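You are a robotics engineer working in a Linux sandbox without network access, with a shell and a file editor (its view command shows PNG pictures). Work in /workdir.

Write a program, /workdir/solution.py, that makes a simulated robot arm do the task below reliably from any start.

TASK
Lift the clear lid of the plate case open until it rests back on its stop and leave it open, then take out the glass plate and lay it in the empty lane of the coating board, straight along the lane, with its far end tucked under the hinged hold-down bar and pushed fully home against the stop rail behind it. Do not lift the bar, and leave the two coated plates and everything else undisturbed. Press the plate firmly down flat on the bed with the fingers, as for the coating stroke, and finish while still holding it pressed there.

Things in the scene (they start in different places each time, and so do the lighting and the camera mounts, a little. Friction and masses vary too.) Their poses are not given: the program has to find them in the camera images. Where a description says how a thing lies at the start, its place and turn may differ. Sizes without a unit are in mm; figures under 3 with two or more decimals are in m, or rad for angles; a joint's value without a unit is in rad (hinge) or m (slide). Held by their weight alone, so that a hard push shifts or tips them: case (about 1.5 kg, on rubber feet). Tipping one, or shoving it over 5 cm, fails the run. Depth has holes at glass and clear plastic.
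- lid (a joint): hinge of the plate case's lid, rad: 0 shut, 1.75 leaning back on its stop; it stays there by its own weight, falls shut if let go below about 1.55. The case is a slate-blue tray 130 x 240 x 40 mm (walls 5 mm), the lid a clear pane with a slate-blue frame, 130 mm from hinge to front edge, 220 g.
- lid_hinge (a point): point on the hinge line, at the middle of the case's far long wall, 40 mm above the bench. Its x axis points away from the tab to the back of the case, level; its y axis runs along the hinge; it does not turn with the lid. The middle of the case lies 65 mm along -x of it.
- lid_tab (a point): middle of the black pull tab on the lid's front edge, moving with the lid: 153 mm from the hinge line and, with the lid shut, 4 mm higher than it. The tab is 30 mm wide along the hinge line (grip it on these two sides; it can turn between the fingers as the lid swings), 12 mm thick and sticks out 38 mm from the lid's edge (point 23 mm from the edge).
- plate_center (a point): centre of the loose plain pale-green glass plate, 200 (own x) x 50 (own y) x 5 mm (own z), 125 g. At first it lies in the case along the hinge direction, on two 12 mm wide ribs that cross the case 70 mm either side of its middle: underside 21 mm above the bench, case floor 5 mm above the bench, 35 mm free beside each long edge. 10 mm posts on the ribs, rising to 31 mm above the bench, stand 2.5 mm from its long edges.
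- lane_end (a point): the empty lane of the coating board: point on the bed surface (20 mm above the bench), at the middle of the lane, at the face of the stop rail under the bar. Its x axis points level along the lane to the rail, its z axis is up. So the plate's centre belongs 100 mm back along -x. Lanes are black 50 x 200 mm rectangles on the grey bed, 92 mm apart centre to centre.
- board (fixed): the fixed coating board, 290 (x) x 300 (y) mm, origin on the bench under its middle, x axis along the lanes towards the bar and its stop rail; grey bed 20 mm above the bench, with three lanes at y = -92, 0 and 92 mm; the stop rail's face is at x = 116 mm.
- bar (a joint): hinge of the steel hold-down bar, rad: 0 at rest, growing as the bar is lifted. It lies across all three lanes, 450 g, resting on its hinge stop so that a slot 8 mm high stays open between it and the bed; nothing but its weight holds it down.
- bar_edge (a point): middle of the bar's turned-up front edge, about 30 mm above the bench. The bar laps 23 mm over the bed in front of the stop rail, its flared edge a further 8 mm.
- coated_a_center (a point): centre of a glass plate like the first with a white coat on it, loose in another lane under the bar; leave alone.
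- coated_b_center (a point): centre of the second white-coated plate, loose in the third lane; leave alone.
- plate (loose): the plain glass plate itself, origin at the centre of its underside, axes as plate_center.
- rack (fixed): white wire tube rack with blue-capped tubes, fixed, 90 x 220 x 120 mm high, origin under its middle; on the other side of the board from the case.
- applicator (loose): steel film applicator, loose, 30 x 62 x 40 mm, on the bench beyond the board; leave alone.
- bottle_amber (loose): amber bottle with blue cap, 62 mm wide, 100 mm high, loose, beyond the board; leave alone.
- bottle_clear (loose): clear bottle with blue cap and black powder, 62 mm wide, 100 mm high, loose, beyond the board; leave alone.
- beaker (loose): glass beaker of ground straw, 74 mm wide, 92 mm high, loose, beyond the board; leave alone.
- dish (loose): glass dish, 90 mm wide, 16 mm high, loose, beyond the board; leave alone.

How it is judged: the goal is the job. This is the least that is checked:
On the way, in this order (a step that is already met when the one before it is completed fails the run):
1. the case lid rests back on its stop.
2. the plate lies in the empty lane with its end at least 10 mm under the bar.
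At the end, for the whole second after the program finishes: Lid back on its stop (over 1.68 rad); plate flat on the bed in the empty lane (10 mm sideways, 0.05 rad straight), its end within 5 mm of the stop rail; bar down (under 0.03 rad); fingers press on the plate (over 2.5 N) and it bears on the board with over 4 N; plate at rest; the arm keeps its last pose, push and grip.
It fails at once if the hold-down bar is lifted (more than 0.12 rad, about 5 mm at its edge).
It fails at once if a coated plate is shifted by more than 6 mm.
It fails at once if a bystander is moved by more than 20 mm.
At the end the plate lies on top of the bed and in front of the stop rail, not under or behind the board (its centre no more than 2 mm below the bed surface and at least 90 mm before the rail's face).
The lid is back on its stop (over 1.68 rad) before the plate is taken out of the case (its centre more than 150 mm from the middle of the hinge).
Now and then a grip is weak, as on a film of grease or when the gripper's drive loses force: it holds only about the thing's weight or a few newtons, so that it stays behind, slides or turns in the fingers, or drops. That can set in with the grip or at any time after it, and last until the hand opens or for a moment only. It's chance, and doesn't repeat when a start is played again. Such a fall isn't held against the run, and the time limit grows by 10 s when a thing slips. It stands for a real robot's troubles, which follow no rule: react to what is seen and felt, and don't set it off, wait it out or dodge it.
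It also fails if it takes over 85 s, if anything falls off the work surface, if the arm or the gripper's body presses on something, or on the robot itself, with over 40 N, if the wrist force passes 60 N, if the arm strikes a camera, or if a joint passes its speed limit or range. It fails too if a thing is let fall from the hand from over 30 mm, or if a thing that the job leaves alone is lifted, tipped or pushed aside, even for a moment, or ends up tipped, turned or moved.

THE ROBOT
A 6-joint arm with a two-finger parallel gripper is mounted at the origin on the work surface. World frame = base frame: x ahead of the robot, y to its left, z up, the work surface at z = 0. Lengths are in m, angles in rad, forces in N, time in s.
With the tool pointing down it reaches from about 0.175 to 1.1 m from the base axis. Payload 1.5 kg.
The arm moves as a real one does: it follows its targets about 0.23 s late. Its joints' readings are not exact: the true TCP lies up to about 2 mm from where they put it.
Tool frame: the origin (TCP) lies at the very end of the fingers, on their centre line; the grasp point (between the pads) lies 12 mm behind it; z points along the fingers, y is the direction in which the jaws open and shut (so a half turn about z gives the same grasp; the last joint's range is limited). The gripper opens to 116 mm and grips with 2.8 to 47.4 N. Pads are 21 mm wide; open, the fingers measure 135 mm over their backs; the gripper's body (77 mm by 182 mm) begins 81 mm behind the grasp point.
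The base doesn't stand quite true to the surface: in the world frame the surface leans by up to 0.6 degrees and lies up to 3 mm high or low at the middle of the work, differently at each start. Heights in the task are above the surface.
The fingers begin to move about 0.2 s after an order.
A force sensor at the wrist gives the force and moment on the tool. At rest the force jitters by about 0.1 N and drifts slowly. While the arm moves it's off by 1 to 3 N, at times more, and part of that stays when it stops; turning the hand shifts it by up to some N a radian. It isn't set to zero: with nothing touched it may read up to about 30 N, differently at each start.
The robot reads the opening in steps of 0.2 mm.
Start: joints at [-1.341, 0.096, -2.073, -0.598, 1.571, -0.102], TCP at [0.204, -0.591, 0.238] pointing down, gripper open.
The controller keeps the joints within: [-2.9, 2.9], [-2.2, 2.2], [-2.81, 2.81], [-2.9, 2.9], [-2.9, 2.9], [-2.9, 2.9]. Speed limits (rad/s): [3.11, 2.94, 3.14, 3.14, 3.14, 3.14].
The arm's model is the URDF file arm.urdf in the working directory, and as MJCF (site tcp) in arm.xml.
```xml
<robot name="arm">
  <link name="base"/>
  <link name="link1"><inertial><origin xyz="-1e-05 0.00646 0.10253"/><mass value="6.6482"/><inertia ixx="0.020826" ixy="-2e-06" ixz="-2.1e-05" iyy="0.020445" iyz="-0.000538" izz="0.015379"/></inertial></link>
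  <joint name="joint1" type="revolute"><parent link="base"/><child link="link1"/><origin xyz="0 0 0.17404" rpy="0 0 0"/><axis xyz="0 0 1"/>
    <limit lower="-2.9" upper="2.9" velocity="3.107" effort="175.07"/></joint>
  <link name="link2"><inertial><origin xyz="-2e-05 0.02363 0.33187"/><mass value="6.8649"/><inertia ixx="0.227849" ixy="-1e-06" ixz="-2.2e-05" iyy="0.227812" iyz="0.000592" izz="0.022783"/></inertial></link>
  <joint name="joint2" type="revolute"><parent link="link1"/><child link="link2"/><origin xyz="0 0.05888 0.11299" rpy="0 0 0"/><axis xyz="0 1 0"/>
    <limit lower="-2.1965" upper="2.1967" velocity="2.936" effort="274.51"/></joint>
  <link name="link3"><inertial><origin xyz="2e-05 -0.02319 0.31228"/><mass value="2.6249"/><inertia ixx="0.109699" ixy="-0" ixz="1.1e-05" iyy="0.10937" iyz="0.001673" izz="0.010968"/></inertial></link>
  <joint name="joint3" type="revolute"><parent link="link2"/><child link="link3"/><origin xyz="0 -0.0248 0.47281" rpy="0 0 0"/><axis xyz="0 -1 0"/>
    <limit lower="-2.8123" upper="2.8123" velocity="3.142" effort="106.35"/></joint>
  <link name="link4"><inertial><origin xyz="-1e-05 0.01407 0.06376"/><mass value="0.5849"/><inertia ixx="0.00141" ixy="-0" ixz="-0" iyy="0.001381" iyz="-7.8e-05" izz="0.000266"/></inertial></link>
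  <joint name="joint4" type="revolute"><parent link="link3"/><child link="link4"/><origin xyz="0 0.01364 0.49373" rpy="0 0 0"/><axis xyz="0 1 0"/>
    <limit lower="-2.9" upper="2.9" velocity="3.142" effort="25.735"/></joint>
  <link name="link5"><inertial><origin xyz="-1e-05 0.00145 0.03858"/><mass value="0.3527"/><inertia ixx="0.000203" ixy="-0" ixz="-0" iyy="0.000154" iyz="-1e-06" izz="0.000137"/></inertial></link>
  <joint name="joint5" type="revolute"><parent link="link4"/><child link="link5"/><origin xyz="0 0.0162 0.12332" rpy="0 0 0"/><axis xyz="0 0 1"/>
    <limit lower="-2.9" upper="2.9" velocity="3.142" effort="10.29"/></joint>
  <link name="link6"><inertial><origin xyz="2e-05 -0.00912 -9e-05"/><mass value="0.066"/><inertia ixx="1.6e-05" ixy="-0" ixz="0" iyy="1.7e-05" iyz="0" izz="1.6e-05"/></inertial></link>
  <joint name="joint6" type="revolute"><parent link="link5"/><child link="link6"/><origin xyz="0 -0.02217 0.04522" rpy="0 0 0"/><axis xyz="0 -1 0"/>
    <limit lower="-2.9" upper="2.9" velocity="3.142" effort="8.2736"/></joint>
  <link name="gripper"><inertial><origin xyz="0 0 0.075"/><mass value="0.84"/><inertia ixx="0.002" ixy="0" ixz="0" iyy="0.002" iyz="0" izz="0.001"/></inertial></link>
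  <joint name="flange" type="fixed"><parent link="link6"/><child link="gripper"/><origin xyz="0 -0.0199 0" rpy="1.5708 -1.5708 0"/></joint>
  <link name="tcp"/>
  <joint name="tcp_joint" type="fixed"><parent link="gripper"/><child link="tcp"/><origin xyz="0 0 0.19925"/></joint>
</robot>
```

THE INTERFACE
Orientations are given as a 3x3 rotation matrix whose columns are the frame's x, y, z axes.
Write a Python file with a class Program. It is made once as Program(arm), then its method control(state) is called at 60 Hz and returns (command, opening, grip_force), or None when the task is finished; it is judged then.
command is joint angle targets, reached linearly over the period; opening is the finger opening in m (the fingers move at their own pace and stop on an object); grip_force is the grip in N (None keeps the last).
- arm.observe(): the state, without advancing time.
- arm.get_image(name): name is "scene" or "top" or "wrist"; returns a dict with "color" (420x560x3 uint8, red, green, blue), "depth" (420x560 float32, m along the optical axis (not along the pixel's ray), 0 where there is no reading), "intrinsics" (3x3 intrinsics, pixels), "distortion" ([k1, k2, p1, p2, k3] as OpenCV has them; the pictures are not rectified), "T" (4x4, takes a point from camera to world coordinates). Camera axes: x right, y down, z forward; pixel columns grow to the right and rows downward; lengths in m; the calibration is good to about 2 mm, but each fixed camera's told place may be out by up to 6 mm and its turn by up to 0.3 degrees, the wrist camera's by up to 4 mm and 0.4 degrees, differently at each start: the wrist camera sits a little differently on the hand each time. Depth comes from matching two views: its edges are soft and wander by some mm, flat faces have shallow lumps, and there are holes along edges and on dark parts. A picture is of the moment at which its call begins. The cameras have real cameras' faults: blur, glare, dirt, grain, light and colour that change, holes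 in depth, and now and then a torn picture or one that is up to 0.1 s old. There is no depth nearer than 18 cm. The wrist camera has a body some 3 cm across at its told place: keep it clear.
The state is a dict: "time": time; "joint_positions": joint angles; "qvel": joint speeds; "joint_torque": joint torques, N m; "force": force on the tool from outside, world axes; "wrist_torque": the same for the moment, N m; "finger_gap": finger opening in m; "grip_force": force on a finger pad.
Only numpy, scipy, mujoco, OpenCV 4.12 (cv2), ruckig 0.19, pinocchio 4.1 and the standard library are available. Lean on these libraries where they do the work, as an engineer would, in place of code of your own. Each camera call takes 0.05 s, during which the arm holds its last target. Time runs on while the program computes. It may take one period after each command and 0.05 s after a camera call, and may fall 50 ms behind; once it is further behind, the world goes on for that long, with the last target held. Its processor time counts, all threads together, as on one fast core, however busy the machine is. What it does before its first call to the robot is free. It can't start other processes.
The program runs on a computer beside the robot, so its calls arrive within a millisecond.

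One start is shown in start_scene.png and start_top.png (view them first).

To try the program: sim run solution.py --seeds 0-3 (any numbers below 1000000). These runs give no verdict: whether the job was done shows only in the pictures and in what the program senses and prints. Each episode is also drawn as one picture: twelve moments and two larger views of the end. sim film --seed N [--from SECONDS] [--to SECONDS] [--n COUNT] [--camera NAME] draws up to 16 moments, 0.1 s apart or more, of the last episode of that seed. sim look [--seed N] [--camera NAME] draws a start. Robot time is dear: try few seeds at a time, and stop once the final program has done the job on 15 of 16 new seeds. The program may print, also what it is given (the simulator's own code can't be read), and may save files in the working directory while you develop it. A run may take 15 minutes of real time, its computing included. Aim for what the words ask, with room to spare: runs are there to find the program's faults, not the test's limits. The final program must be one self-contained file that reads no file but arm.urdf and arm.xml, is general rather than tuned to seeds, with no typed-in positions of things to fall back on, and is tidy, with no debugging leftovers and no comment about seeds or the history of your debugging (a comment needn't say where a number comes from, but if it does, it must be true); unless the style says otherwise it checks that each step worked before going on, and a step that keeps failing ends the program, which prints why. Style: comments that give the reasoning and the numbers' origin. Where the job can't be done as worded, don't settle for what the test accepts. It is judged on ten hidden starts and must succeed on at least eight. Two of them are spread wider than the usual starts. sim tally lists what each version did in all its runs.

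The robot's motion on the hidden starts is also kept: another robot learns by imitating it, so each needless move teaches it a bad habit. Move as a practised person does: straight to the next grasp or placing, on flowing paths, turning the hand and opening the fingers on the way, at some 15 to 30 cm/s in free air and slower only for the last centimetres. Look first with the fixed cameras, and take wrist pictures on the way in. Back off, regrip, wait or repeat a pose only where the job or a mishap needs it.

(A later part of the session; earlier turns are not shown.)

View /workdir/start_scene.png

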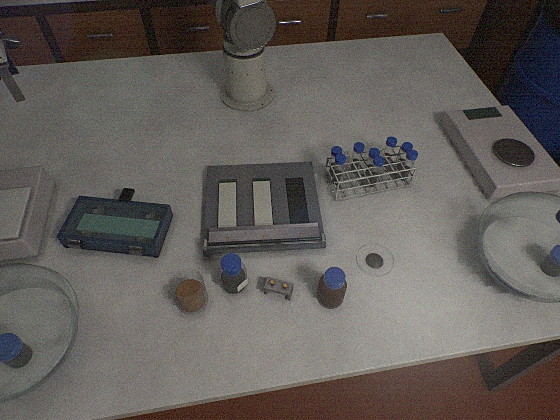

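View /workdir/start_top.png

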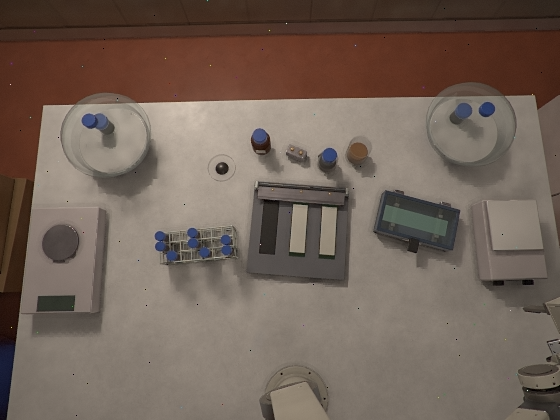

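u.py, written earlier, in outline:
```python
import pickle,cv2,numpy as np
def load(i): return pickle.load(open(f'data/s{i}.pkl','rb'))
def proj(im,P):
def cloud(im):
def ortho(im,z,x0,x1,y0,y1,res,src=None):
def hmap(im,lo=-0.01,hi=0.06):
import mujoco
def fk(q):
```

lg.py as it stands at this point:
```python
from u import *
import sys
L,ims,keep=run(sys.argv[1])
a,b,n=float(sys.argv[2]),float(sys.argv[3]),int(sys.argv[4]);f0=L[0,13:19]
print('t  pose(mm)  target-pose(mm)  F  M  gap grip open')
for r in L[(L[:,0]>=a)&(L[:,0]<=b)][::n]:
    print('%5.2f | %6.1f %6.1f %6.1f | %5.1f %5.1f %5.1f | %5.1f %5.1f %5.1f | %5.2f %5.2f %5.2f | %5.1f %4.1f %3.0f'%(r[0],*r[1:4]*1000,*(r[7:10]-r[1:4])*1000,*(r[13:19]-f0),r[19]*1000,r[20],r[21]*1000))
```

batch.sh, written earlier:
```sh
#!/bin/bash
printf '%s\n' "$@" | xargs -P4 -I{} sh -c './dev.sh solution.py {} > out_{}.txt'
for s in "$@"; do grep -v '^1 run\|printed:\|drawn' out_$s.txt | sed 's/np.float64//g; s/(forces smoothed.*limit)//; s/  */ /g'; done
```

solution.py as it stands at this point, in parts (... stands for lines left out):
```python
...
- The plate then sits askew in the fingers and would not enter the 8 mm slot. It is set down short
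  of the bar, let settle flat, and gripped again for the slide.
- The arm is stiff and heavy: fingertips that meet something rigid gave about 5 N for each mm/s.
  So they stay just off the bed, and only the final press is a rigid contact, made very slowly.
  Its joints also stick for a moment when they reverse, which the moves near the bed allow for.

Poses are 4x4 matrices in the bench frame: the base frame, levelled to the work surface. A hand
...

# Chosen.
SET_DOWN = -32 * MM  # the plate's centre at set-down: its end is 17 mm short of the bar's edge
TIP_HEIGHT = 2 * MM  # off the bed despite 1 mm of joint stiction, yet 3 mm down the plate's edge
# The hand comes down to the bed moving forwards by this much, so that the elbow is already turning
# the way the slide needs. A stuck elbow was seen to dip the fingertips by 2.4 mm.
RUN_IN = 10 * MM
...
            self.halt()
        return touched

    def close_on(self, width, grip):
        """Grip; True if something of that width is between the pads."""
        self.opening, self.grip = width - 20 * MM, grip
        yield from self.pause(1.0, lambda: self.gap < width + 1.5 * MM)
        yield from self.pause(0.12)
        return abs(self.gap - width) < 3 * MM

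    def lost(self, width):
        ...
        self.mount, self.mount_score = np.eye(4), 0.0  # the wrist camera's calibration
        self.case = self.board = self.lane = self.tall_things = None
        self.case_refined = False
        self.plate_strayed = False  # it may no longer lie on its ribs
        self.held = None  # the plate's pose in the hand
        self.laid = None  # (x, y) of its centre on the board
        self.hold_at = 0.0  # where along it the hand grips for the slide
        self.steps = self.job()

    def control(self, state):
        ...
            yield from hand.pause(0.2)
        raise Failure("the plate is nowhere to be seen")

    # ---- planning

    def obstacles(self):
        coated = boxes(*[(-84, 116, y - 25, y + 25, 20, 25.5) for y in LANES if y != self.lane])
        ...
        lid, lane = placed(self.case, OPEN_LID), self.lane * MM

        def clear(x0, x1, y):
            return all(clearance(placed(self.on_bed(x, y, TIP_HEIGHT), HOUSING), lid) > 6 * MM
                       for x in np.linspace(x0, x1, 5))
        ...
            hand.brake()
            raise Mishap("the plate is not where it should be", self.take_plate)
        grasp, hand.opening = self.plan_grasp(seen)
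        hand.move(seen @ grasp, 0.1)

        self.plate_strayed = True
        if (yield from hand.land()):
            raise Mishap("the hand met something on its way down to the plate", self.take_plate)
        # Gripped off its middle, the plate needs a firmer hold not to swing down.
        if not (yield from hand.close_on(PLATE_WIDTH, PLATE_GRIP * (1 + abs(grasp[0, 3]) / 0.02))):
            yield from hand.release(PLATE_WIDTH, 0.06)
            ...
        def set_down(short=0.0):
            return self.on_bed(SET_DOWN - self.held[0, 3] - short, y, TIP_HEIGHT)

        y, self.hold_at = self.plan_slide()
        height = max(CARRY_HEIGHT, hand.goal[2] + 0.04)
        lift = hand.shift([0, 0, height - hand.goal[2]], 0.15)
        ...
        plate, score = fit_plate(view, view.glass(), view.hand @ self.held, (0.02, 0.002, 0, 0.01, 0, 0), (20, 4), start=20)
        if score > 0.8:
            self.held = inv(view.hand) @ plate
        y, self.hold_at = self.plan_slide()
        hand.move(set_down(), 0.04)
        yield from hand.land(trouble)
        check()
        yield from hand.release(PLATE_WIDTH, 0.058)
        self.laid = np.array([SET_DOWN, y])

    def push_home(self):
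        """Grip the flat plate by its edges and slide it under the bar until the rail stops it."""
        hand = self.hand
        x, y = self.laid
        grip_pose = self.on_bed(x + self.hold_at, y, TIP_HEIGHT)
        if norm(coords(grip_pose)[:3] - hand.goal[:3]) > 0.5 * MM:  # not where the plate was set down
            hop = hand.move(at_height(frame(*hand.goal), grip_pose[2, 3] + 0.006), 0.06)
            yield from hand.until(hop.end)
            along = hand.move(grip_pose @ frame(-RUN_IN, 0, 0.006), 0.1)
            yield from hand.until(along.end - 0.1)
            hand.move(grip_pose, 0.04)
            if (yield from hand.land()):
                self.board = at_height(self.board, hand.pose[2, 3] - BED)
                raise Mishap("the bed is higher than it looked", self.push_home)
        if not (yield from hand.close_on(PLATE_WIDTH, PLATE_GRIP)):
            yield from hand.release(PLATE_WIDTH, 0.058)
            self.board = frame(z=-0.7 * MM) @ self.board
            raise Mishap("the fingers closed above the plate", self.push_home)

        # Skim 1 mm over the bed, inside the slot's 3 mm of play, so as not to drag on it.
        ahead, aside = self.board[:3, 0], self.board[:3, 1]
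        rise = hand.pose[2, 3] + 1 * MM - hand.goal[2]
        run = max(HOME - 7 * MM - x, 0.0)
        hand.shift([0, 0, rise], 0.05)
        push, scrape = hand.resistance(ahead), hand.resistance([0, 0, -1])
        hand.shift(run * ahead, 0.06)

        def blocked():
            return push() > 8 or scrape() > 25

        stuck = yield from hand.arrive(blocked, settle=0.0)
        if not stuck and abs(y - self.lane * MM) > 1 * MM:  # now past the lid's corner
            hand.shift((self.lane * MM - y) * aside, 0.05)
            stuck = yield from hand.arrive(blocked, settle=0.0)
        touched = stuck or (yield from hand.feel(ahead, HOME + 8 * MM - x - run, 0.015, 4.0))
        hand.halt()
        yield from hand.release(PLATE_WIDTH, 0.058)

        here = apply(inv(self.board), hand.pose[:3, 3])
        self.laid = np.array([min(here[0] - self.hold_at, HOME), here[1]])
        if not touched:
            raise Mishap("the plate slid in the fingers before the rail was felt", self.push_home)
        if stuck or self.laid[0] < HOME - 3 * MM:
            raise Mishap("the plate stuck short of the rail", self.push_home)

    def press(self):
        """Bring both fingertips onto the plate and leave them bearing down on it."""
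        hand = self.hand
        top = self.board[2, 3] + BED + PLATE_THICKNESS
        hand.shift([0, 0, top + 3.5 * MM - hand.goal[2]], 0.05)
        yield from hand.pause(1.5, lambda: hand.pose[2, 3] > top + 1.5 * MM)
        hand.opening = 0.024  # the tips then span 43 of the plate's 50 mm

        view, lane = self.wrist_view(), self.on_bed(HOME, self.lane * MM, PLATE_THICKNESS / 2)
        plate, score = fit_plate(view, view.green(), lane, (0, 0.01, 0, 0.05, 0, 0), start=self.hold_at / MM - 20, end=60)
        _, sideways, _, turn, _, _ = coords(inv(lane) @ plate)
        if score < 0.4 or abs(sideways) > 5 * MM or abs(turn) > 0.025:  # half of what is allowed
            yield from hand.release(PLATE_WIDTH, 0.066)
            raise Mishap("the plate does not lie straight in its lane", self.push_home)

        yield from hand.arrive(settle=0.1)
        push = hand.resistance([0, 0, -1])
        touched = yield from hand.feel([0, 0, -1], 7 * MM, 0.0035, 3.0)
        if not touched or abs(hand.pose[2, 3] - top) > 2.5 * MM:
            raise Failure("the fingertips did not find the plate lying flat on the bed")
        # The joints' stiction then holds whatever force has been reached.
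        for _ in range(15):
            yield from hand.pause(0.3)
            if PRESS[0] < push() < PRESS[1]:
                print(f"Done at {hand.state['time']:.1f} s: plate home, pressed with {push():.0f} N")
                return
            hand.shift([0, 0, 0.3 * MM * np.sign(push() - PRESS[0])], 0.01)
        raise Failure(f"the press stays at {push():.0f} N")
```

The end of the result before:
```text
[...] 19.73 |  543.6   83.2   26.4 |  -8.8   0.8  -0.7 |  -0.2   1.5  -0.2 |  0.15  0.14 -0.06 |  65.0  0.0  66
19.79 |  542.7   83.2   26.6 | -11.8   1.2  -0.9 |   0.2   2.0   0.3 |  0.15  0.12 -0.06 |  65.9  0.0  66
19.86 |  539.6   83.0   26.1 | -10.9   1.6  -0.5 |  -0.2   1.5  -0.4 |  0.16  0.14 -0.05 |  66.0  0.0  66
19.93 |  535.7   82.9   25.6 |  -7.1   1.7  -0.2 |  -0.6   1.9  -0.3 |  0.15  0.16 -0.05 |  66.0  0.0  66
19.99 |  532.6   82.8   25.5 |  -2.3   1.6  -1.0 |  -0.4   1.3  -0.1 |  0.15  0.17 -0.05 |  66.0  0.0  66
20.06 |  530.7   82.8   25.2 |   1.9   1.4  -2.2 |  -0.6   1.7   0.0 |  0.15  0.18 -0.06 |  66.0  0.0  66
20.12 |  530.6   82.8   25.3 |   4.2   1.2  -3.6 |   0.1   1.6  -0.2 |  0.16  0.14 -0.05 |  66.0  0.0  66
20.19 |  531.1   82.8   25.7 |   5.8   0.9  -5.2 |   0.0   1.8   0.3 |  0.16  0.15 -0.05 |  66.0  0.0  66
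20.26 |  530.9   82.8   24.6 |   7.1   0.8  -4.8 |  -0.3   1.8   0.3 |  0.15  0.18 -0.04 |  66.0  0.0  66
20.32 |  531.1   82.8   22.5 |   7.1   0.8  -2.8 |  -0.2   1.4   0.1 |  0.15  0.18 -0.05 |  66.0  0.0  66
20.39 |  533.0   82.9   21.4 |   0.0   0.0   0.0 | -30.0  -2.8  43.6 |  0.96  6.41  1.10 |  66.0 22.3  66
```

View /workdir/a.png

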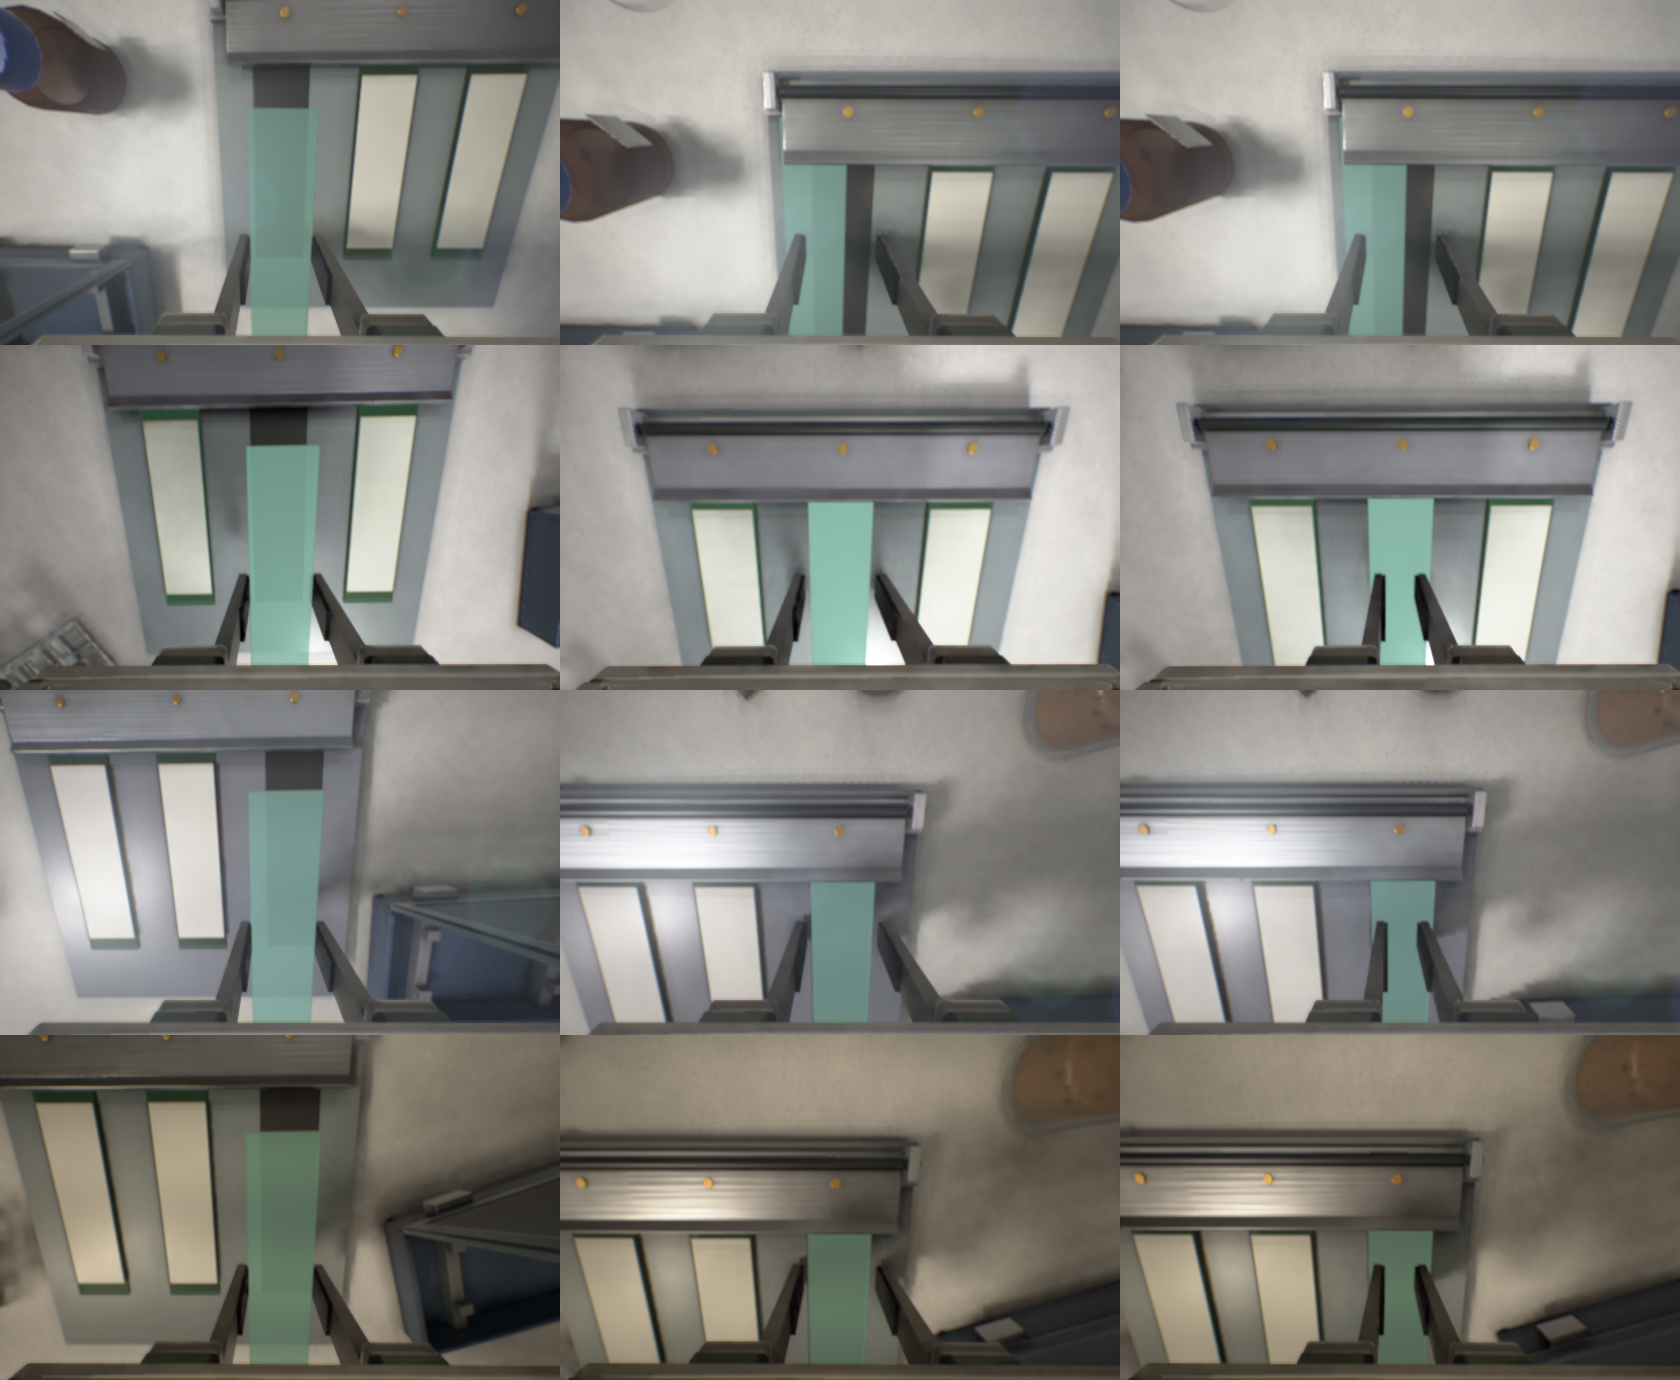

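```bash
cd /workdir; cat > endv.py <<'E'
from u import *
import sys,solution as S
from numpy.linalg import inv
o=[]
for tag in sys.argv[1:]:
    L,ims,keep=run(tag);row=[]
    for cam in('top','scene'):
        im=[i for i in ims if i[0]==cam][-1][2];v=S.View(im,inv(keep['bench'])@im['T'])
        X,Y=np.meshgrid(np.arange(.16,-.16,-.001),np.arange(.2,-.2,-.001),indexing='ij')
        uv=v.project(S.apply(keep['board'],np.dstack([X,Y,X*0+.025]))).astype(np.float32)
        c=cv2.remap(im['color'][...,::-1],uv,None,cv2.INTER_CUBIC);c=np.clip(c*(120/np.median(c)),0,255).astype(np.uint8);cv2.putText(c,tag,(5,20),0,.7,(0,0,255),2);row.append(c)
    o.append(np.hstack(row))
if len(o)%2:o.append(o[0]*0)
cv2.imwrite('a.png',np.vstack([np.hstack(o[i:i+2]) for i in range(0,len(o),2)]))
E
python3 endv.py 9 17 4; sim film --seed 9 --from 13.3 --to 16.3 --n 16 --camera wrist
```

View /workdir/a.png

```text
picture: /workdir/pics/part_0_9.png
```

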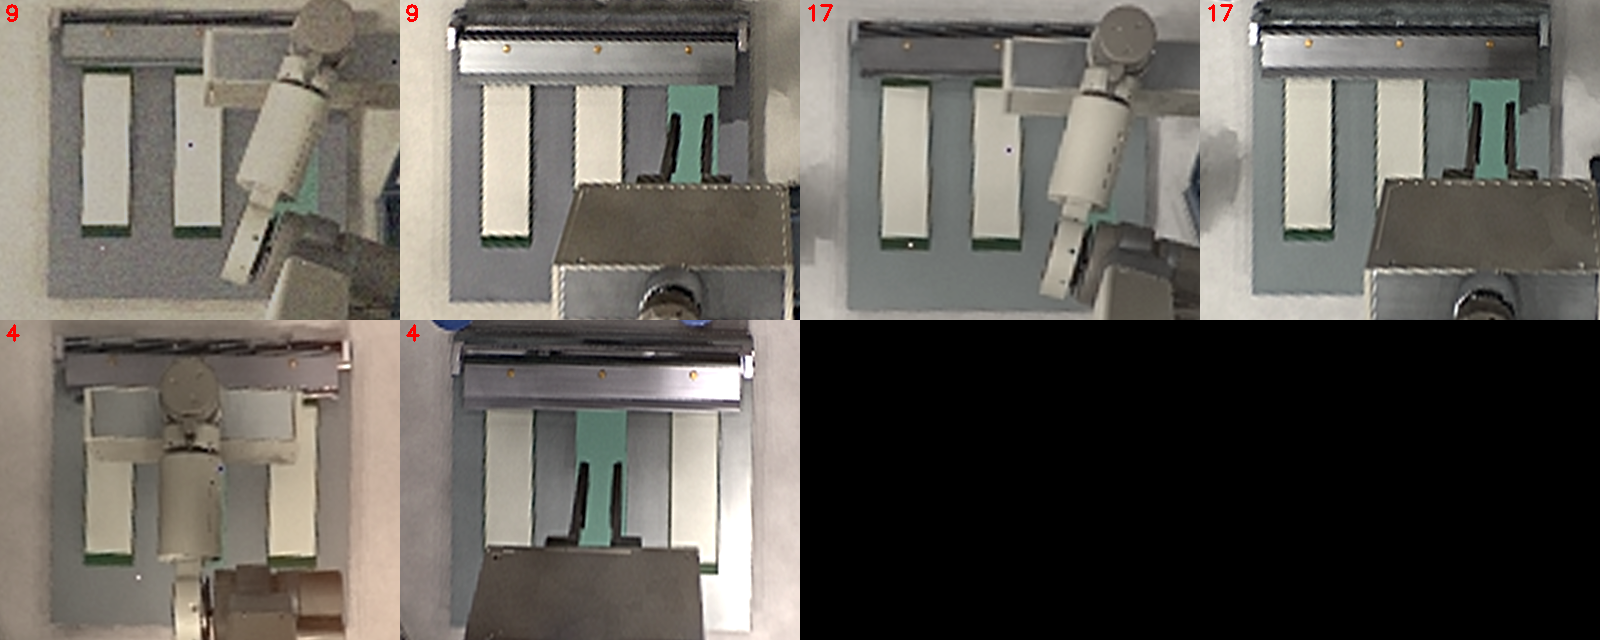

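View /workdir/pics/part_0_9.png

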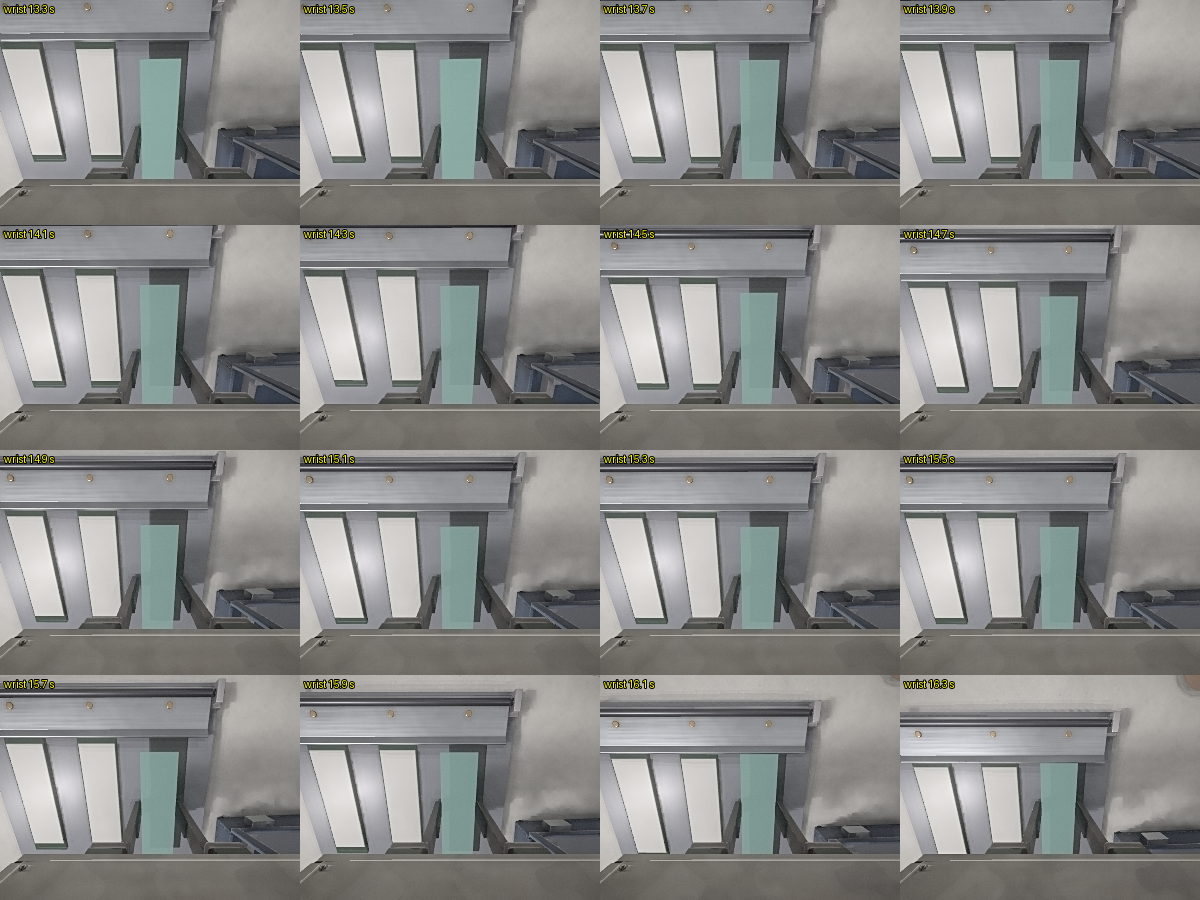

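```bash
cd /workdir; python3 - <<'E'
s=open('solution.py').read()
def rep(a,b,n=1):
    global s
    assert s.count(a)==n,(a,s.count(a)); s=s.replace(a,b)
def between(a,b,new):
    global s
    i=s.index(a);j=s.index(b,i) if b else len(s);s=s[:i]+new+s[j:]
rep("""  So they stay just off the bed, and only the final press is a rigid contact, made very slowly.
""","""  So the two rigid contacts, a touch that gauges the bed and the final press, are made slowly.
""")
rep("""TIP_HEIGHT = 2 * MM  # off the bed despite 1 mm of joint stiction, yet 3 mm down the plate's edge
""","""LANDING = 2.5 * MM  # descents end this far above a face: the wrist camera's heights were up to 1.5 mm out
CREEP = 0.0035  # m/s from there on, for a touch of about 15 N
""")
s=s.replace("TIP_HEIGHT","LANDING")
rep("""    def close_on(self, width, grip):
        \"\"\"Grip; True if something of that width is between the pads.\"\"\"
""","""    def touch_down(self, reach):
        \"\"\"Creep down until the fingertips touch, then ease them 1 mm off the face so that they can
        close. Returns the face's height, or None if there is none within reach.\"\"\"
        push = self.resistance([0, 0, -1])
        if not (yield from self.feel([0, 0, -1], reach, CREEP, 3.0)):
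            return None
        face = self.goal.copy()
        self.shift([0, 0, 5 * MM], 0.025)  # the target must lead by some mm before the shoulder unsticks
        yield from self.pause(0.12)
        yield from self.arrive(lambda: push() < 2.0)
        self.hold(face + [0, 0, 1 * MM, 0, 0, 0])
        return face[2]

    def close_on(self, width, grip):
        \"\"\"Grip; True if something of that width is squarely between the pads. A pad that has caught
        only the plate's top corner rides over it and reads 2 mm narrow.\"\"\"
""")
rep("return abs(self.gap - width) < 3 * MM","return -1.4 * MM < self.gap - width < 2 * MM")
rep("""        hand.move(seen @ grasp, 0.1)

        self.plate_strayed = True
        if (yield from hand.land()):
            raise Mishap("the hand met something on its way down to the plate", self.take_plate)
""","""        hand.move(frame(z=LANDING if self.plate_strayed else 0.0) @ seen @ grasp, 0.1)
        met_something = yield from hand.land()
        if self.plate_strayed and not met_something:  # off its ribs it may have a face close below it
            yield from hand.touch_down(LANDING + 2 * MM)
        self.plate_strayed = True
        if met_something:
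            raise Mishap("the hand met something on its way down to the plate", self.take_plate)
""")
rep("""        self.laid = None  # (x, y) of its centre on the board
        self.hold_at = 0.0  # where along it the hand grips for the slide
""","""        self.laid = None  # its pose on the board
        self.slide_y = self.hold_at = None  # see plan_slide
""")
rep("self.plate_strayed = False  # it may no longer lie on its ribs","self.plate_strayed = False  # it may no longer be where it was last known to lie")
rep("y, self.hold_at = self.plan_slide()","self.slide_y, self.hold_at = self.plan_slide()",2)
rep("- short, y, LANDING)","- short, self.slide_y, LANDING)")
rep("        self.laid = np.array([SET_DOWN, y])\n","        self.laid, self.plate_strayed = frame(SET_DOWN, self.slide_y, BED + PLATE_THICKNESS / 2), False\n")
rep("""    # ---- planning
""","""    def look_on_bed(self):
        \"\"\"The laid plate's pose on the board, or None. Once its end is under the bar, only its place
        across the lane and its turn can be seen.\"\"\"
        view, x = self.wrist_view(), self.laid[0, 3] / MM
        end = min(100, 78 - x)  # the bar's edge is at 85 mm
        start = max(-99, apply(inv(self.board), view.hand[:3, 3])[0] / MM - x - 50)  # the housing hides the rest
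        spread = (0.02 if end == 100 else 0, 0.02, 0, 0.1, 0, 0)
        plate, score = fit_plate(view, view.green(), self.board @ self.laid, spread, (36, 12, 4), start, end)
        return inv(self.board) @ plate if score > 0.4 else None

    # ---- planning
""")
between("    def push_home(self):",None,'''    def push_home(self):
        """Grip the flat plate by its edges and slide it under the bar until the rail stops it."""
        hand = self.hand
        if self.plate_strayed or self.hold_at:  # hop to the new grip, the tips above the plate's top
            hop = hand.move(at_height(frame(*hand.goal), self.board[2, 3] + BED + 0.009), 0.06)
            yield from hand.until(hop.end)
            if self.plate_strayed:
                yield from hand.arrive()
                seen = self.look_on_bed()
                if seen is None:
                    raise Mishap("the plate is not to be seen on the bed", self.push_home)
                self.laid, hand.opening = seen, 0.062
            grip = at_height(self.board @ self.laid @ frame(self.hold_at), self.board[2, 3] + BED + LANDING)
            along = hand.move(grip @ frame(-RUN_IN, 0, 0.007), 0.1)
            yield from hand.until(along.end - 0.1)
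            hand.move(grip, 0.04)
            yield from hand.land()
        self.plate_strayed = True
        bed = yield from hand.touch_down(LANDING + 4 * MM)
        if bed is None or abs(bed - self.board[2, 3] - BED) > 3.5 * MM:
            raise Mishap("the fingertips did not find the bed beside the plate", self.push_home)
        self.board = at_height(self.board, bed - BED)
        if not (yield from hand.close_on(PLATE_WIDTH, PLATE_GRIP)):
            yield from hand.release(PLATE_WIDTH, 0.058)
            raise Mishap("the fingers did not get a square hold of the plate", self.push_home)

        # With the tips 2 mm up, the plate skims 1 mm over the bed, inside the slot's 3 mm of play.
        ahead, short = self.board[:3, 0], 7 * MM
        push, scrape = hand.resistance(ahead), hand.resistance([0, 0, -1])
        stuck = False
        for y in self.slide_y, self.lane * MM:  # the same, unless the lid's corner must be passed first
            there = self.on_bed(HOME - short + self.hold_at, y, 2 * MM)
            if not stuck and norm(there[:3, 3] - hand.goal[:3]) > 0.5 * MM:
                hand.move(there, 0.06)
                stuck = yield from hand.arrive(lambda: push() > 8 or scrape() > 25 or hand.lost(PLATE_WIDTH), 0.0)
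        # A plate that has slipped back in the fingers needs a longer push, which the bar leaves room for.
        reach = short + min(20 * MM, 52 * MM - self.hold_at)
        touched = not stuck and (yield from hand.feel(ahead, reach, 0.015, 4.0))
        held = not hand.lost(PLATE_WIDTH)
        hand.halt()
        yield from hand.release(PLATE_WIDTH, 0.058)

        x, y, _ = apply(inv(self.board), hand.pose[:3, 3]) - [self.hold_at, 0, 0]
        self.laid = frame(min(x, HOME), y, self.laid[2, 3])
        if stuck or x < HOME - 3 * MM:
            raise Mishap("the plate stuck or slipped short of the rail", self.push_home)
        if not (touched and held):
            raise Mishap("the plate slid in the fingers before the rail was felt", self.push_home)

    def press(self):
        """Bring both fingertips onto the plate and leave them bearing down on it."""
        hand = self.hand
        top = self.board[2, 3] + BED + PLATE_THICKNESS
        hand.shift([0, 0, top + 3 * MM - hand.goal[2]], 0.05)
        yield from hand.pause(1.5, lambda: hand.pose[2, 3] > top + 0.5 * MM)
        seen = self.look_on_bed()
        if seen is None or abs(seen[1, 3] - self.lane * MM) > 5 * MM or abs(coords(seen)[3]) > 0.025:  # half the allowance
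            raise Mishap("the plate does not lie straight in its lane", self.push_home)

        hand.opening = 0.024  # the tips then span 41 of the plate's 50 mm
        yield from hand.arrive(settle=0.1)
        push = hand.resistance([0, 0, -1])
        touched = yield from hand.feel([0, 0, -1], 6 * MM, CREEP, 3.0)
        if not touched or abs(hand.pose[2, 3] - top) > 1.5 * MM:
            hand.hold(hand.goal + [0, 0, 6 * MM, 0, 0, 0])
            raise Mishap("the fingertips did not find the plate lying flat on the bed", self.push_home)
        # The joints' stiction holds whatever force has been reached.
        for _ in range(20):
            yield from hand.pause(0.3)
            if PRESS[0] < push() < PRESS[1]:
                print(f"Done at {hand.state['time']:.1f} s: plate home, pressed with {push():.0f} N")
                return
            hand.shift([0, 0, 0.4 * MM * np.sign(push() - PRESS[0])], 0.01)
        raise Failure(f"the press stays at {push():.0f} N")
''')
open('solution.py','w').write(s)
w=open('wrap.txt').read()
w=w.replace("""        yield from super().push_home()
""","""        z=s.board[2,3]
        yield from super().push_home()
        print('  bed error %.1f'%((s.board[2,3]-z)*1e3))
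""")
w+='''    def look_on_bed(s):
        T=super().look_on_bed(); print('  on bed',None if T is None else np.round((coords(T)-[0,s.lane*MM,0,0,0,0])*1e3,1)[[0,1,3]]); return T
'''
open('wrap.txt','w').write(w)
E
./batch.sh 9 2 5 6; python3 lg.py 2 15.6 21.5 4
```

```text
seed 9: ran (22.5 s, 0.18 s of it while the program computed)
 peaks : {'wrist_N': 17.13, 'joint_speed': 0.49}
 2.38 refine [-1.8 -1.4 -3.7 9.7 0. 0. ] [((1.0), (-3.8)), ((1.0), (-3.8)), ((1.0), (-3.7))] z=102
 grasp [ 0. 0.8 -5.9 0. 0. 130.9] 0.07 plate [ 482. -317. 20. -1436. 0. 0.]
 8.35 refine [-5.7 -1.7 -0.1 -3.8 0. 0. ] [((1.0), (19.6)), ((1.0), (19.6)), ((1.0), (19.6))] z=108
 grasp [ 0. 0.8 -5.9 0. 0. 130.9] 0.07 plate [ 479. -312. 20. -1439. 0. 0.]
 slide ((-0.08), (0.02))
 12.63 refine [-1.2 -0.1 -0.1 9. 0. 0. ] [((1.0), (-3.8)), ((1.0), (-3.8)), ((1.0), (-3.8))] z=64
 slide ((-0.08), (0.02))
 13.68 laid; held [ 1.4 -0.2 6. 0.2 0. -130.9]
 bed error 1.1
 19.08 home: hand-hold_at [17.6 -1.9 1. ]
 on bed [16. -1.6 -3.4]
 Done at 21.1 s: plate home, pressed with 13 N
 press height [17.1 -1.7 4.9] mount score 1.0
seed 2: ran (23.27 s, 0.1 s of it while the program computed)
 peaks : {'wrist_N': 18.92, 'joint_speed': 0.49}
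 4.43 refine [ 0.7 -0.7 -2.9 7.7 0. 0. ] [((1.0), (-2.9)), ((1.0), (-3.0)), ((1.0), (-3.0))] z=102
 grasp [ 0. -0.8 -5.9 0. 0. -130.9] 0.07 plate [ 410. 369. 21. 1434. 0. 0.]
 10.40 refine [-4.5 0.2 0.2 15.3 0. 0. ] [((1.0), (20.8)), ((1.0), (20.7)), ((1.0), (20.7))] z=108
 grasp [ 0. -0.8 -5.9 0. 0. -130.9] 0.07 plate [ 409. 365. 21. 1449. 0. 0.]
 14.85 refine [1.5 0.3 0.6 8.6 0. 0. ] [((1.0), (-2.3)), ((1.0), (-2.4)), ((1.0), (-2.4))] z=64
 15.93 laid; held [ 0.1 0.1 6. -0.2 0. 130.9]
 bed error -0.6
 19.88 home: hand-hold_at [17.1 0. 1.3]
 on bed [16. 0.1 1.9]
 Done at 21.8 s: plate home, pressed with 12 N
 press height [16.7 -0.1 4.9] mount score 1.0
seed 5: ran (23.22 s, 0.12 s of it while the program computed)
 peaks : {'wrist_N': 18.3, 'joint_speed': 0.5}
 4.44 refine [-1.8 4.5 -1.6 5.6 0. 0. ] [((1.0), (-1.6)), ((1.0), (-1.6)), ((1.0), (-1.6))] z=102
 grasp [ 0. -0.8 -5.9 0. 0. -130.9] 0.07 plate [ 450. 401. 22. 1900. 0. 0.]
 10.41 refine [ 4.8 1. 0.1 -3.1 0. 0. ] [((1.0), (22.1)), ((1.0), (22.1)), ((1.0), (22.1))] z=108
 grasp [ 0. -0.8 -5.9 0. 0. -130.9] 0.07 plate [ 448. 405. 22. 1897. 0. 0.]
 15.32 refine [ 0.7 -0.4 -0.3 4.6 0. 0. ] [((1.0), (-1.8)), ((1.0), (-1.9)), ((1.0), (-1.9))] z=64
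 16.43 laid; held [ 0.8 -0. 6. 0.3 -0. 130.9]
 bed error 1.4
 19.86 home: hand-hold_at [17.2 0.1 1.1]
 on bed [16. 0.2 -2.5]
 Done at 21.8 s: plate home, pressed with 15 N
 press height [16.5 0.4 5. ] mount score 1.0
seed 6: ran (23.32 s, 0.17 s of it while the program computed)
 peaks : {'wrist_N': 17.84, 'joint_speed': 0.5}
 4.42 refine [-0.5 3.3 -1.1 4.5 0. 0. ] [((1.0), (-1.2)), ((1.0), (-1.1)), ((1.0), (-1.1))] z=102
 grasp [ 0. -0.8 -5.9 0. 0. -130.9] 0.07 plate [ 492. 368. 22. 1836. 0. 0.]
 10.38 refine [ 6.8 1.2 -0.1 -2.9 0. 0. ] [((1.0), (22.2)), ((1.0), (22.2)), ((1.0), (22.2))] z=108
 grasp [ 0. -0.8 -5.9 0. 0. -130.9] 0.07 plate [ 489. 374. 22. 1833. 0. 0.]
 15.25 refine [-0.9 -0.3 -0.2 3.3 0. 0. ] [((1.0), (-1.3)), ((1.0), (-1.4)), ((1.0), (-1.4))] z=64
 16.32 laid; held [ 0.8 0.2 6. 0.1 -0. 130.9]
 bed error 0.8
 19.93 home: hand-hold_at [17.4 0.3 1. ]
 on bed [16. 0.5 2.9]
 Done at 21.9 s: plate home, pressed with 13 N
 press height [16.9 0.6 4.8] mount score 1.0
t  pose(mm)  target-pose(mm)  F  M  gap grip open
15.60 |  489.0   88.6   21.6 |   1.3  -0.2  -1.5 |  -0.5   1.7  -1.3 |  0.14  0.13 -0.06 |  49.6 10.0  30
15.67 |  489.6   88.5   21.2 |   0.7  -0.1  -1.0 |   0.1   2.0  -1.3 |  0.15  0.15 -0.05 |  49.6 10.0  58
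15.73 |  489.9   88.5   20.9 |   0.4  -0.1  -0.7 |  -0.1   1.6  -1.1 |  0.15  0.15 -0.06 |  49.6 10.0  58
15.80 |  490.1   88.5   20.7 |   0.2  -0.0  -0.6 |  -0.2   1.9  -1.2 |  0.16  0.15 -0.05 |  49.6 10.0  58
15.87 |  490.2   88.5   20.6 |   0.1  -0.0  -0.4 |  -0.4   2.2  -1.3 |  0.15  0.15 -0.06 |  49.6 10.0  58
15.93 |  490.5   88.5   20.7 |  -0.2  -0.1  -0.5 |  -0.3   2.0   0.3 |  0.15  0.15 -0.06 |  54.0  0.0  58
16.00 |  490.7   88.5   20.7 |  -0.4  -0.1  -0.7 |  -0.5   1.8   0.1 |  0.14  0.16 -0.05 |  57.1  0.0  58
16.07 |  490.7   88.5   20.6 |  -0.4  -0.0  -0.9 |  -0.4   1.9   0.4 |  0.15  0.15 -0.06 |  57.7  0.0  58
16.13 |  490.6   88.5   20.4 |  -0.3  -0.0  -0.9 |  -0.4   1.8   0.1 |  0.15  0.15 -0.06 |  57.9  0.0  58
16.20 |  490.5   88.5   20.2 |  -0.2  -0.0  -0.9 |  -0.2   1.8   0.3 |  0.14  0.15 -0.05 |  58.0  0.0  58
16.27 |  490.3   88.5   19.9 |  -0.0  -0.0  -0.8 |  -0.1   1.6  -0.1 |  0.15  0.17 -0.06 |  58.0  0.0  58
16.33 |  490.5   88.5   19.7 |  -0.2  -0.0  -0.9 |  -0.1   1.9   0.3 |  0.15  0.16 -0.05 |  58.0  0.0  58
16.40 |  490.4   88.5   19.4 |  -0.1  -0.0  -0.8 |   0.1   1.7  -0.1 |  0.16  0.16 -0.05 |  58.0  0.0  58
16.47 |  490.3   88.5   19.2 |  -0.0   0.0  -0.8 |  -0.1   1.5  -0.0 |  0.15  0.15 -0.05 |  58.0  0.0  58
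16.53 |  490.3   88.5   18.9 |   0.0   0.0  -0.8 |  -0.1   1.7   0.1 |  0.15  0.16 -0.06 |  58.0  0.0  58
16.60 |  490.3   88.5   18.7 |   0.0   0.0  -0.8 |  -0.2   1.7   0.2 |  0.16  0.16 -0.06 |  58.0  0.0  58
16.67 |  490.2   88.5   18.4 |   0.1   0.0  -0.7 |  -0.1   1.8  -0.2 |  0.15  0.15 -0.05 |  58.0  0.0  58
16.73 |  490.2   88.5   18.2 |   0.1   0.0  -0.7 |  -0.1   1.6   0.1 |  0.14  0.15 -0.06 |  58.0  0.0  58
16.80 |  490.2   88.4   17.9 |   0.1   0.0  -0.7 |  -0.3   1.6   0.1 |  0.15  0.15 -0.06 |  58.0  0.0  58
16.87 |  490.1   88.4   17.7 |   0.2   0.0  -0.7 |  -0.3   1.3   0.1 |  0.15  0.14 -0.05 |  58.0  0.0  58
16.93 |  490.1   88.4   17.4 |   0.2   0.0  -0.7 |  -0.4   1.4   0.2 |  0.15  0.15 -0.06 |  58.0  0.0  58
17.00 |  490.1   88.4   17.2 |   0.2   0.0  -0.7 |  -0.0   1.4  -0.1 |  0.15  0.15 -0.05 |  58.0  0.0  58
17.07 |  490.1   88.4   17.0 |   0.0   0.0   0.0 |  -4.6   2.4   7.3 |  0.01  1.13 -0.19 |  58.0  3.7  58
17.13 |  490.1   88.4   17.0 |  -0.0   0.0   0.3 | -10.7   2.5  15.7 | -0.16  2.54 -0.40 |  58.0  7.9  58
17.20 |  490.1   88.4   17.0 |  -0.0   0.0   1.6 | -10.8   2.6  15.6 | -0.15  2.56 -0.39 |  58.0  7.8  58
17.27 |  490.1   88.4   17.0 |  -0.0   0.0   3.3 | -10.9   2.5  15.5 | -0.15  2.56 -0.40 |  58.0  7.8  58
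17.33 |  490.1   88.4   17.0 |  -0.0   0.0   4.7 | -11.0   2.7  15.4 | -0.15  2.55 -0.40 |  58.0  7.8  58
17.40 |  490.3   88.4   17.2 |  -0.2  -0.0   4.8 |   0.1   1.9  -0.6 |  0.17  0.13 -0.06 |  58.0  0.0  58
17.47 |  490.6   88.5   17.9 |  -0.5  -0.0   0.1 |  -0.2   1.7  -0.4 |  0.16  0.14 -0.05 |  58.0  0.0  30
17.53 |  490.5   88.5   18.3 |  -0.4  -0.0  -0.3 |  -0.1   1.8  -0.3 |  0.15  0.17 -0.06 |  58.0  0.0  30
17.60 |  490.5   88.5   18.3 |  -0.4  -0.0  -0.3 |   0.0   1.7  -0.0 |  0.15  0.16 -0.04 |  58.0  0.0  30
17.67 |  490.5   88.5   18.3 |  -0.4  -0.0  -0.3 |  -0.1   1.6  -0.2 |  0.14  0.15 -0.06 |  55.1  0.0  30
17.73 |  490.5   88.5   18.3 |  -0.4  -0.0  -0.3 |  -0.1   1.5   0.0 |  0.12  0.15 -0.06 |  49.7 10.0  30
17.80 |  490.5   88.5   18.3 |  -0.4  -0.0  -0.3 |  -0.0   1.4  -0.0 |  0.11  0.15 -0.05 |  49.7 10.0  30
17.87 |  490.5   88.5   18.3 |  -0.4  -0.0  -0.3 |   0.2   1.7  -0.0 |  0.12  0.16 -0.04 |  49.7 10.0  30
17.93 |  490.5   88.5   18.3 |   0.1  -0.1  -0.3 |  -0.2   1.5   0.1 |  0.12  0.15 -0.05 |  49.7 10.0  30
18.00 |  490.5   88.5   18.3 |   2.3  -0.3  -0.3 |  -0.0   1.5  -0.1 |  0.12  0.16 -0.05 |  49.7 10.0  30
18.07 |  490.5   88.5   18.3 |   6.0  -0.7  -0.2 |  -0.5   1.6  -0.7 |  0.13  0.22 -0.05 |  49.7 10.0  30
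18.13 |  491.1   88.4   18.5 |   9.3  -1.1  -0.2 |  -0.5   2.1  -1.7 |  0.15  0.19 -0.06 |  49.7 10.0  30
18.20 |  493.6   88.1   19.4 |  10.8  -1.2  -1.0 |  -0.3   1.5  -1.0 |  0.15  0.17 -0.06 |  49.7 10.0  30
18.27 |  497.2   87.8   20.2 |  11.2  -1.3  -1.7 |  -0.4   1.9  -1.2 |  0.15  0.17 -0.06 |  49.7 10.0  30
18.33 |  500.9   87.4   20.2 |  11.4  -1.3  -1.7 |  -0.0   1.8  -1.4 |  0.15  0.15 -0.06 |  49.7 10.0  30
18.40 |  504.5   87.0   19.8 |  11.8  -1.3  -1.2 |  -0.3   1.6  -1.6 |  0.14  0.16 -0.06 |  49.7 10.0  30
18.47 |  508.0   86.6   19.4 |  12.3  -1.3  -0.6 |  -0.1   2.1  -1.0 |  0.15  0.16 -0.06 |  49.7 10.0  30
18.53 |  511.6   86.1   19.0 |  12.7  -1.3  -0.2 |  -0.2   2.1  -2.2 |  0.15  0.16 -0.05 |  49.7 10.0  30
18.60 |  515.3   85.7   18.9 |  12.8  -1.3   0.1 |  -0.3   1.8  -1.8 |  0.15  0.16 -0.05 |  49.7 10.0  30
18.67 |  519.1   85.3   18.8 |  11.4  -1.2   0.2 |   0.2   1.4  -1.4 |  0.15  0.16 -0.05 |  49.7 10.0  30
18.73 |  522.9   84.9   18.9 |   8.2  -0.9   0.1 |   0.2   2.2  -1.6 |  0.16  0.13 -0.06 |  49.7 10.0  30
18.80 |  526.2   84.6   19.0 |   5.0  -0.5  -0.0 |   0.3   2.0  -1.1 |  0.14  0.13 -0.06 |  49.7 10.0  30
18.87 |  528.5   84.4   19.1 |   3.4  -0.4  -0.1 |   0.3   1.8  -1.4 |  0.14  0.13 -0.07 |  49.7 10.0  30
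18.93 |  529.7   84.2   19.1 |   3.1  -0.3  -0.1 |  -0.1   1.8  -1.3 |  0.15  0.14 -0.06 |  49.7 10.0  30
19.00 |  530.4   84.1   19.0 |   3.4  -0.3   0.0 |  -0.4   1.9  -1.7 |  0.15  0.14 -0.05 |  49.7 10.0  30
19.07 |  531.2   84.0   18.9 |   3.6  -0.4   0.1 |  -0.6   1.6  -1.4 |  0.15  0.15 -0.06 |  49.7 10.0  30
19.13 |  532.1   83.9   18.9 |   3.7  -0.4   0.1 |  -0.2   1.8  -1.5 |  0.15  0.16 -0.07 |  49.7 10.0  30
19.20 |  533.2   83.8   19.0 |   3.6  -0.4   0.0 |  -0.5   1.7  -1.4 |  0.15  0.15 -0.05 |  49.7 10.0  30
19.27 |  534.3   83.7   19.0 |   3.5  -0.4  -0.0 |  -0.3   1.5  -1.3 |  0.15  0.16 -0.05 |  49.7 10.0  30
19.33 |  535.4   83.6   19.0 |   3.4  -0.4  -0.0 |  -0.2   1.7  -1.5 |  0.15  0.15 -0.04 |  49.7 10.0  30
19.40 |  536.4   83.5   19.0 |   3.4  -0.4  -0.0 |  -0.2   1.7  -1.4 |  0.15  0.15 -0.05 |  49.7 10.0  30
19.47 |  537.4   83.4   19.0 |   3.4  -0.4   0.0 |   0.0   1.9  -1.3 |  0.14  0.15 -0.05 |  49.7 10.0  30
19.53 |  538.4   83.3   19.0 |   3.4  -0.4   0.0 |  -0.2   1.7  -1.6 |  0.16  0.15 -0.06 |  49.7 10.0  30
19.60 |  538.9   83.3   18.7 |   3.9  -0.4   0.4 |  -3.3   1.7  -1.2 |  0.15  0.74 -0.06 |  49.7 10.0  30
19.67 |  539.0   83.3   18.3 |  -0.1  -0.0   0.3 | -14.2   1.9  13.7 |  0.23  3.14 -0.04 |  49.7 10.0  58
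19.73 |  539.1   83.3   18.2 |  -0.2   0.0   0.3 | -11.9   1.6  11.4 |  0.18  2.62 -0.05 |  49.7 10.0  58
19.80 |  539.1   83.3   18.2 |  -0.2   0.0   0.3 | -12.0   1.8  11.5 |  0.19  2.62 -0.05 |  49.7 10.0  58
19.87 |  539.2   83.3   18.3 |  -0.4   0.0   0.2 |  -0.8   2.3  -0.1 |  0.19  0.17 -0.06 |  52.5  0.0  58
19.93 |  539.2   83.2   18.3 |  -0.4   0.0   0.3 |  -0.5   1.6  -0.2 |  0.16  0.15 -0.06 |  56.6  0.0  58
20.00 |  539.3   83.2   18.3 |  -0.4   0.0   1.5 |  -0.3   1.8  -0.2 |  0.15  0.16 -0.06 |  57.7  0.0  58
20.07 |  539.2   83.2   18.3 |  -0.4   0.0   3.9 |  -0.2   1.8   0.1 |  0.15  0.15 -0.06 |  57.9  0.0  58
20.13 |  539.3   83.2   18.3 |  -0.4   0.0   6.0 |  -0.4   1.9  -0.2 |  0.16  0.15 -0.06 |  58.0  0.0  58
20.20 |  539.4   83.2   18.6 |  -0.5   0.0   6.4 |  -0.3   2.1  -0.4 |  0.15  0.15 -0.06 |  58.0  0.0  58
20.27 |  540.3   83.3   20.4 |  -1.4  -0.0   4.6 |  -0.1   2.1  -0.3 |  0.16  0.15 -0.06 |  58.0  0.0  58
20.33 |  540.7   83.3   22.3 |  -1.8  -0.1   2.7 |  -0.0   1.4   0.1 |  0.15  0.16 -0.05 |  58.0  0.0  58
20.45 |  541.1   83.4   24.8 |  -2.3  -0.1  -0.1 |  -0.2   1.7   0.2 |  0.15  0.15 -0.06 |  58.0  0.0  24
20.52 |  541.2   83.4   25.5 |  -2.4  -0.1  -0.9 |  -0.3   1.6  -0.1 |  0.16  0.16 -0.05 |  58.0  0.0  24
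20.58 |  541.2   83.4   25.7 |  -2.4  -0.1  -1.4 |  -0.1   1.7  -0.2 |  0.16  0.15 -0.05 |  58.0  0.0  24
20.65 |  541.2   83.4   25.7 |  -2.3  -0.1  -1.6 |  -0.2   1.6  -0.3 |  0.15  0.15 -0.05 |  55.1  0.0  24
20.72 |  540.9   83.4   25.5 |  -2.1  -0.1  -1.7 |   0.1   1.9  -0.3 |  0.16  0.15 -0.05 |  47.9  0.0  24
20.78 |  540.2   83.3   25.2 |  -1.3  -0.1  -1.6 |  -0.2   1.8  -0.3 |  0.16  0.15 -0.06 |  39.6  0.0  24
20.85 |  539.6   83.3   24.8 |  -0.8  -0.0  -1.5 |  -0.3   1.6  -0.1 |  0.15  0.17 -0.06 |  31.0  0.0  24
20.92 |  539.3   83.3   24.7 |  -0.5  -0.0  -1.6 |  -0.1   1.7  -0.0 |  0.15  0.15 -0.06 |  25.8  0.0  24
20.98 |  539.3   83.3   24.7 |  -0.4  -0.0  -1.8 |  -0.1   1.6  -0.1 |  0.15  0.15 -0.05 |  24.4  0.0  24
21.05 |  539.3   83.3   24.7 |  -0.4  -0.0  -2.0 |  -0.2   1.9   0.1 |  0.15  0.15 -0.05 |  24.1  0.0  24
21.12 |  539.3   83.2   24.7 |  -0.4   0.1  -2.2 |  -0.2   1.7   0.1 |  0.14  0.15 -0.06 |  24.0  0.0  24
21.18 |  539.3   83.2   24.7 |  -0.4   0.1  -2.5 |  -0.3   1.9   0.3 |  0.15  0.15 -0.05 |  24.0  0.0  24
21.25 |  539.0   83.2   24.2 |  -0.2   0.1  -2.2 |  -0.2   2.0  -0.0 |  0.14  0.14 -0.06 |  24.0  0.0  24
21.32 |  538.7   83.2   23.4 |   0.2   0.1  -1.7 |  -0.3   2.0  -0.0 |  0.15  0.17 -0.05 |  24.0  0.0  24
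21.38 |  538.7   83.2   22.8 |   0.1   0.1  -1.4 |   0.1   1.9  -0.2 |  0.15  0.15 -0.05 |  24.0  0.0  24
21.45 |  538.7   83.2   22.3 |   0.1   0.1  -1.1 |  -0.3   1.6   0.0 |  0.15  0.15 -0.05 |  24.0  0.0  24
```

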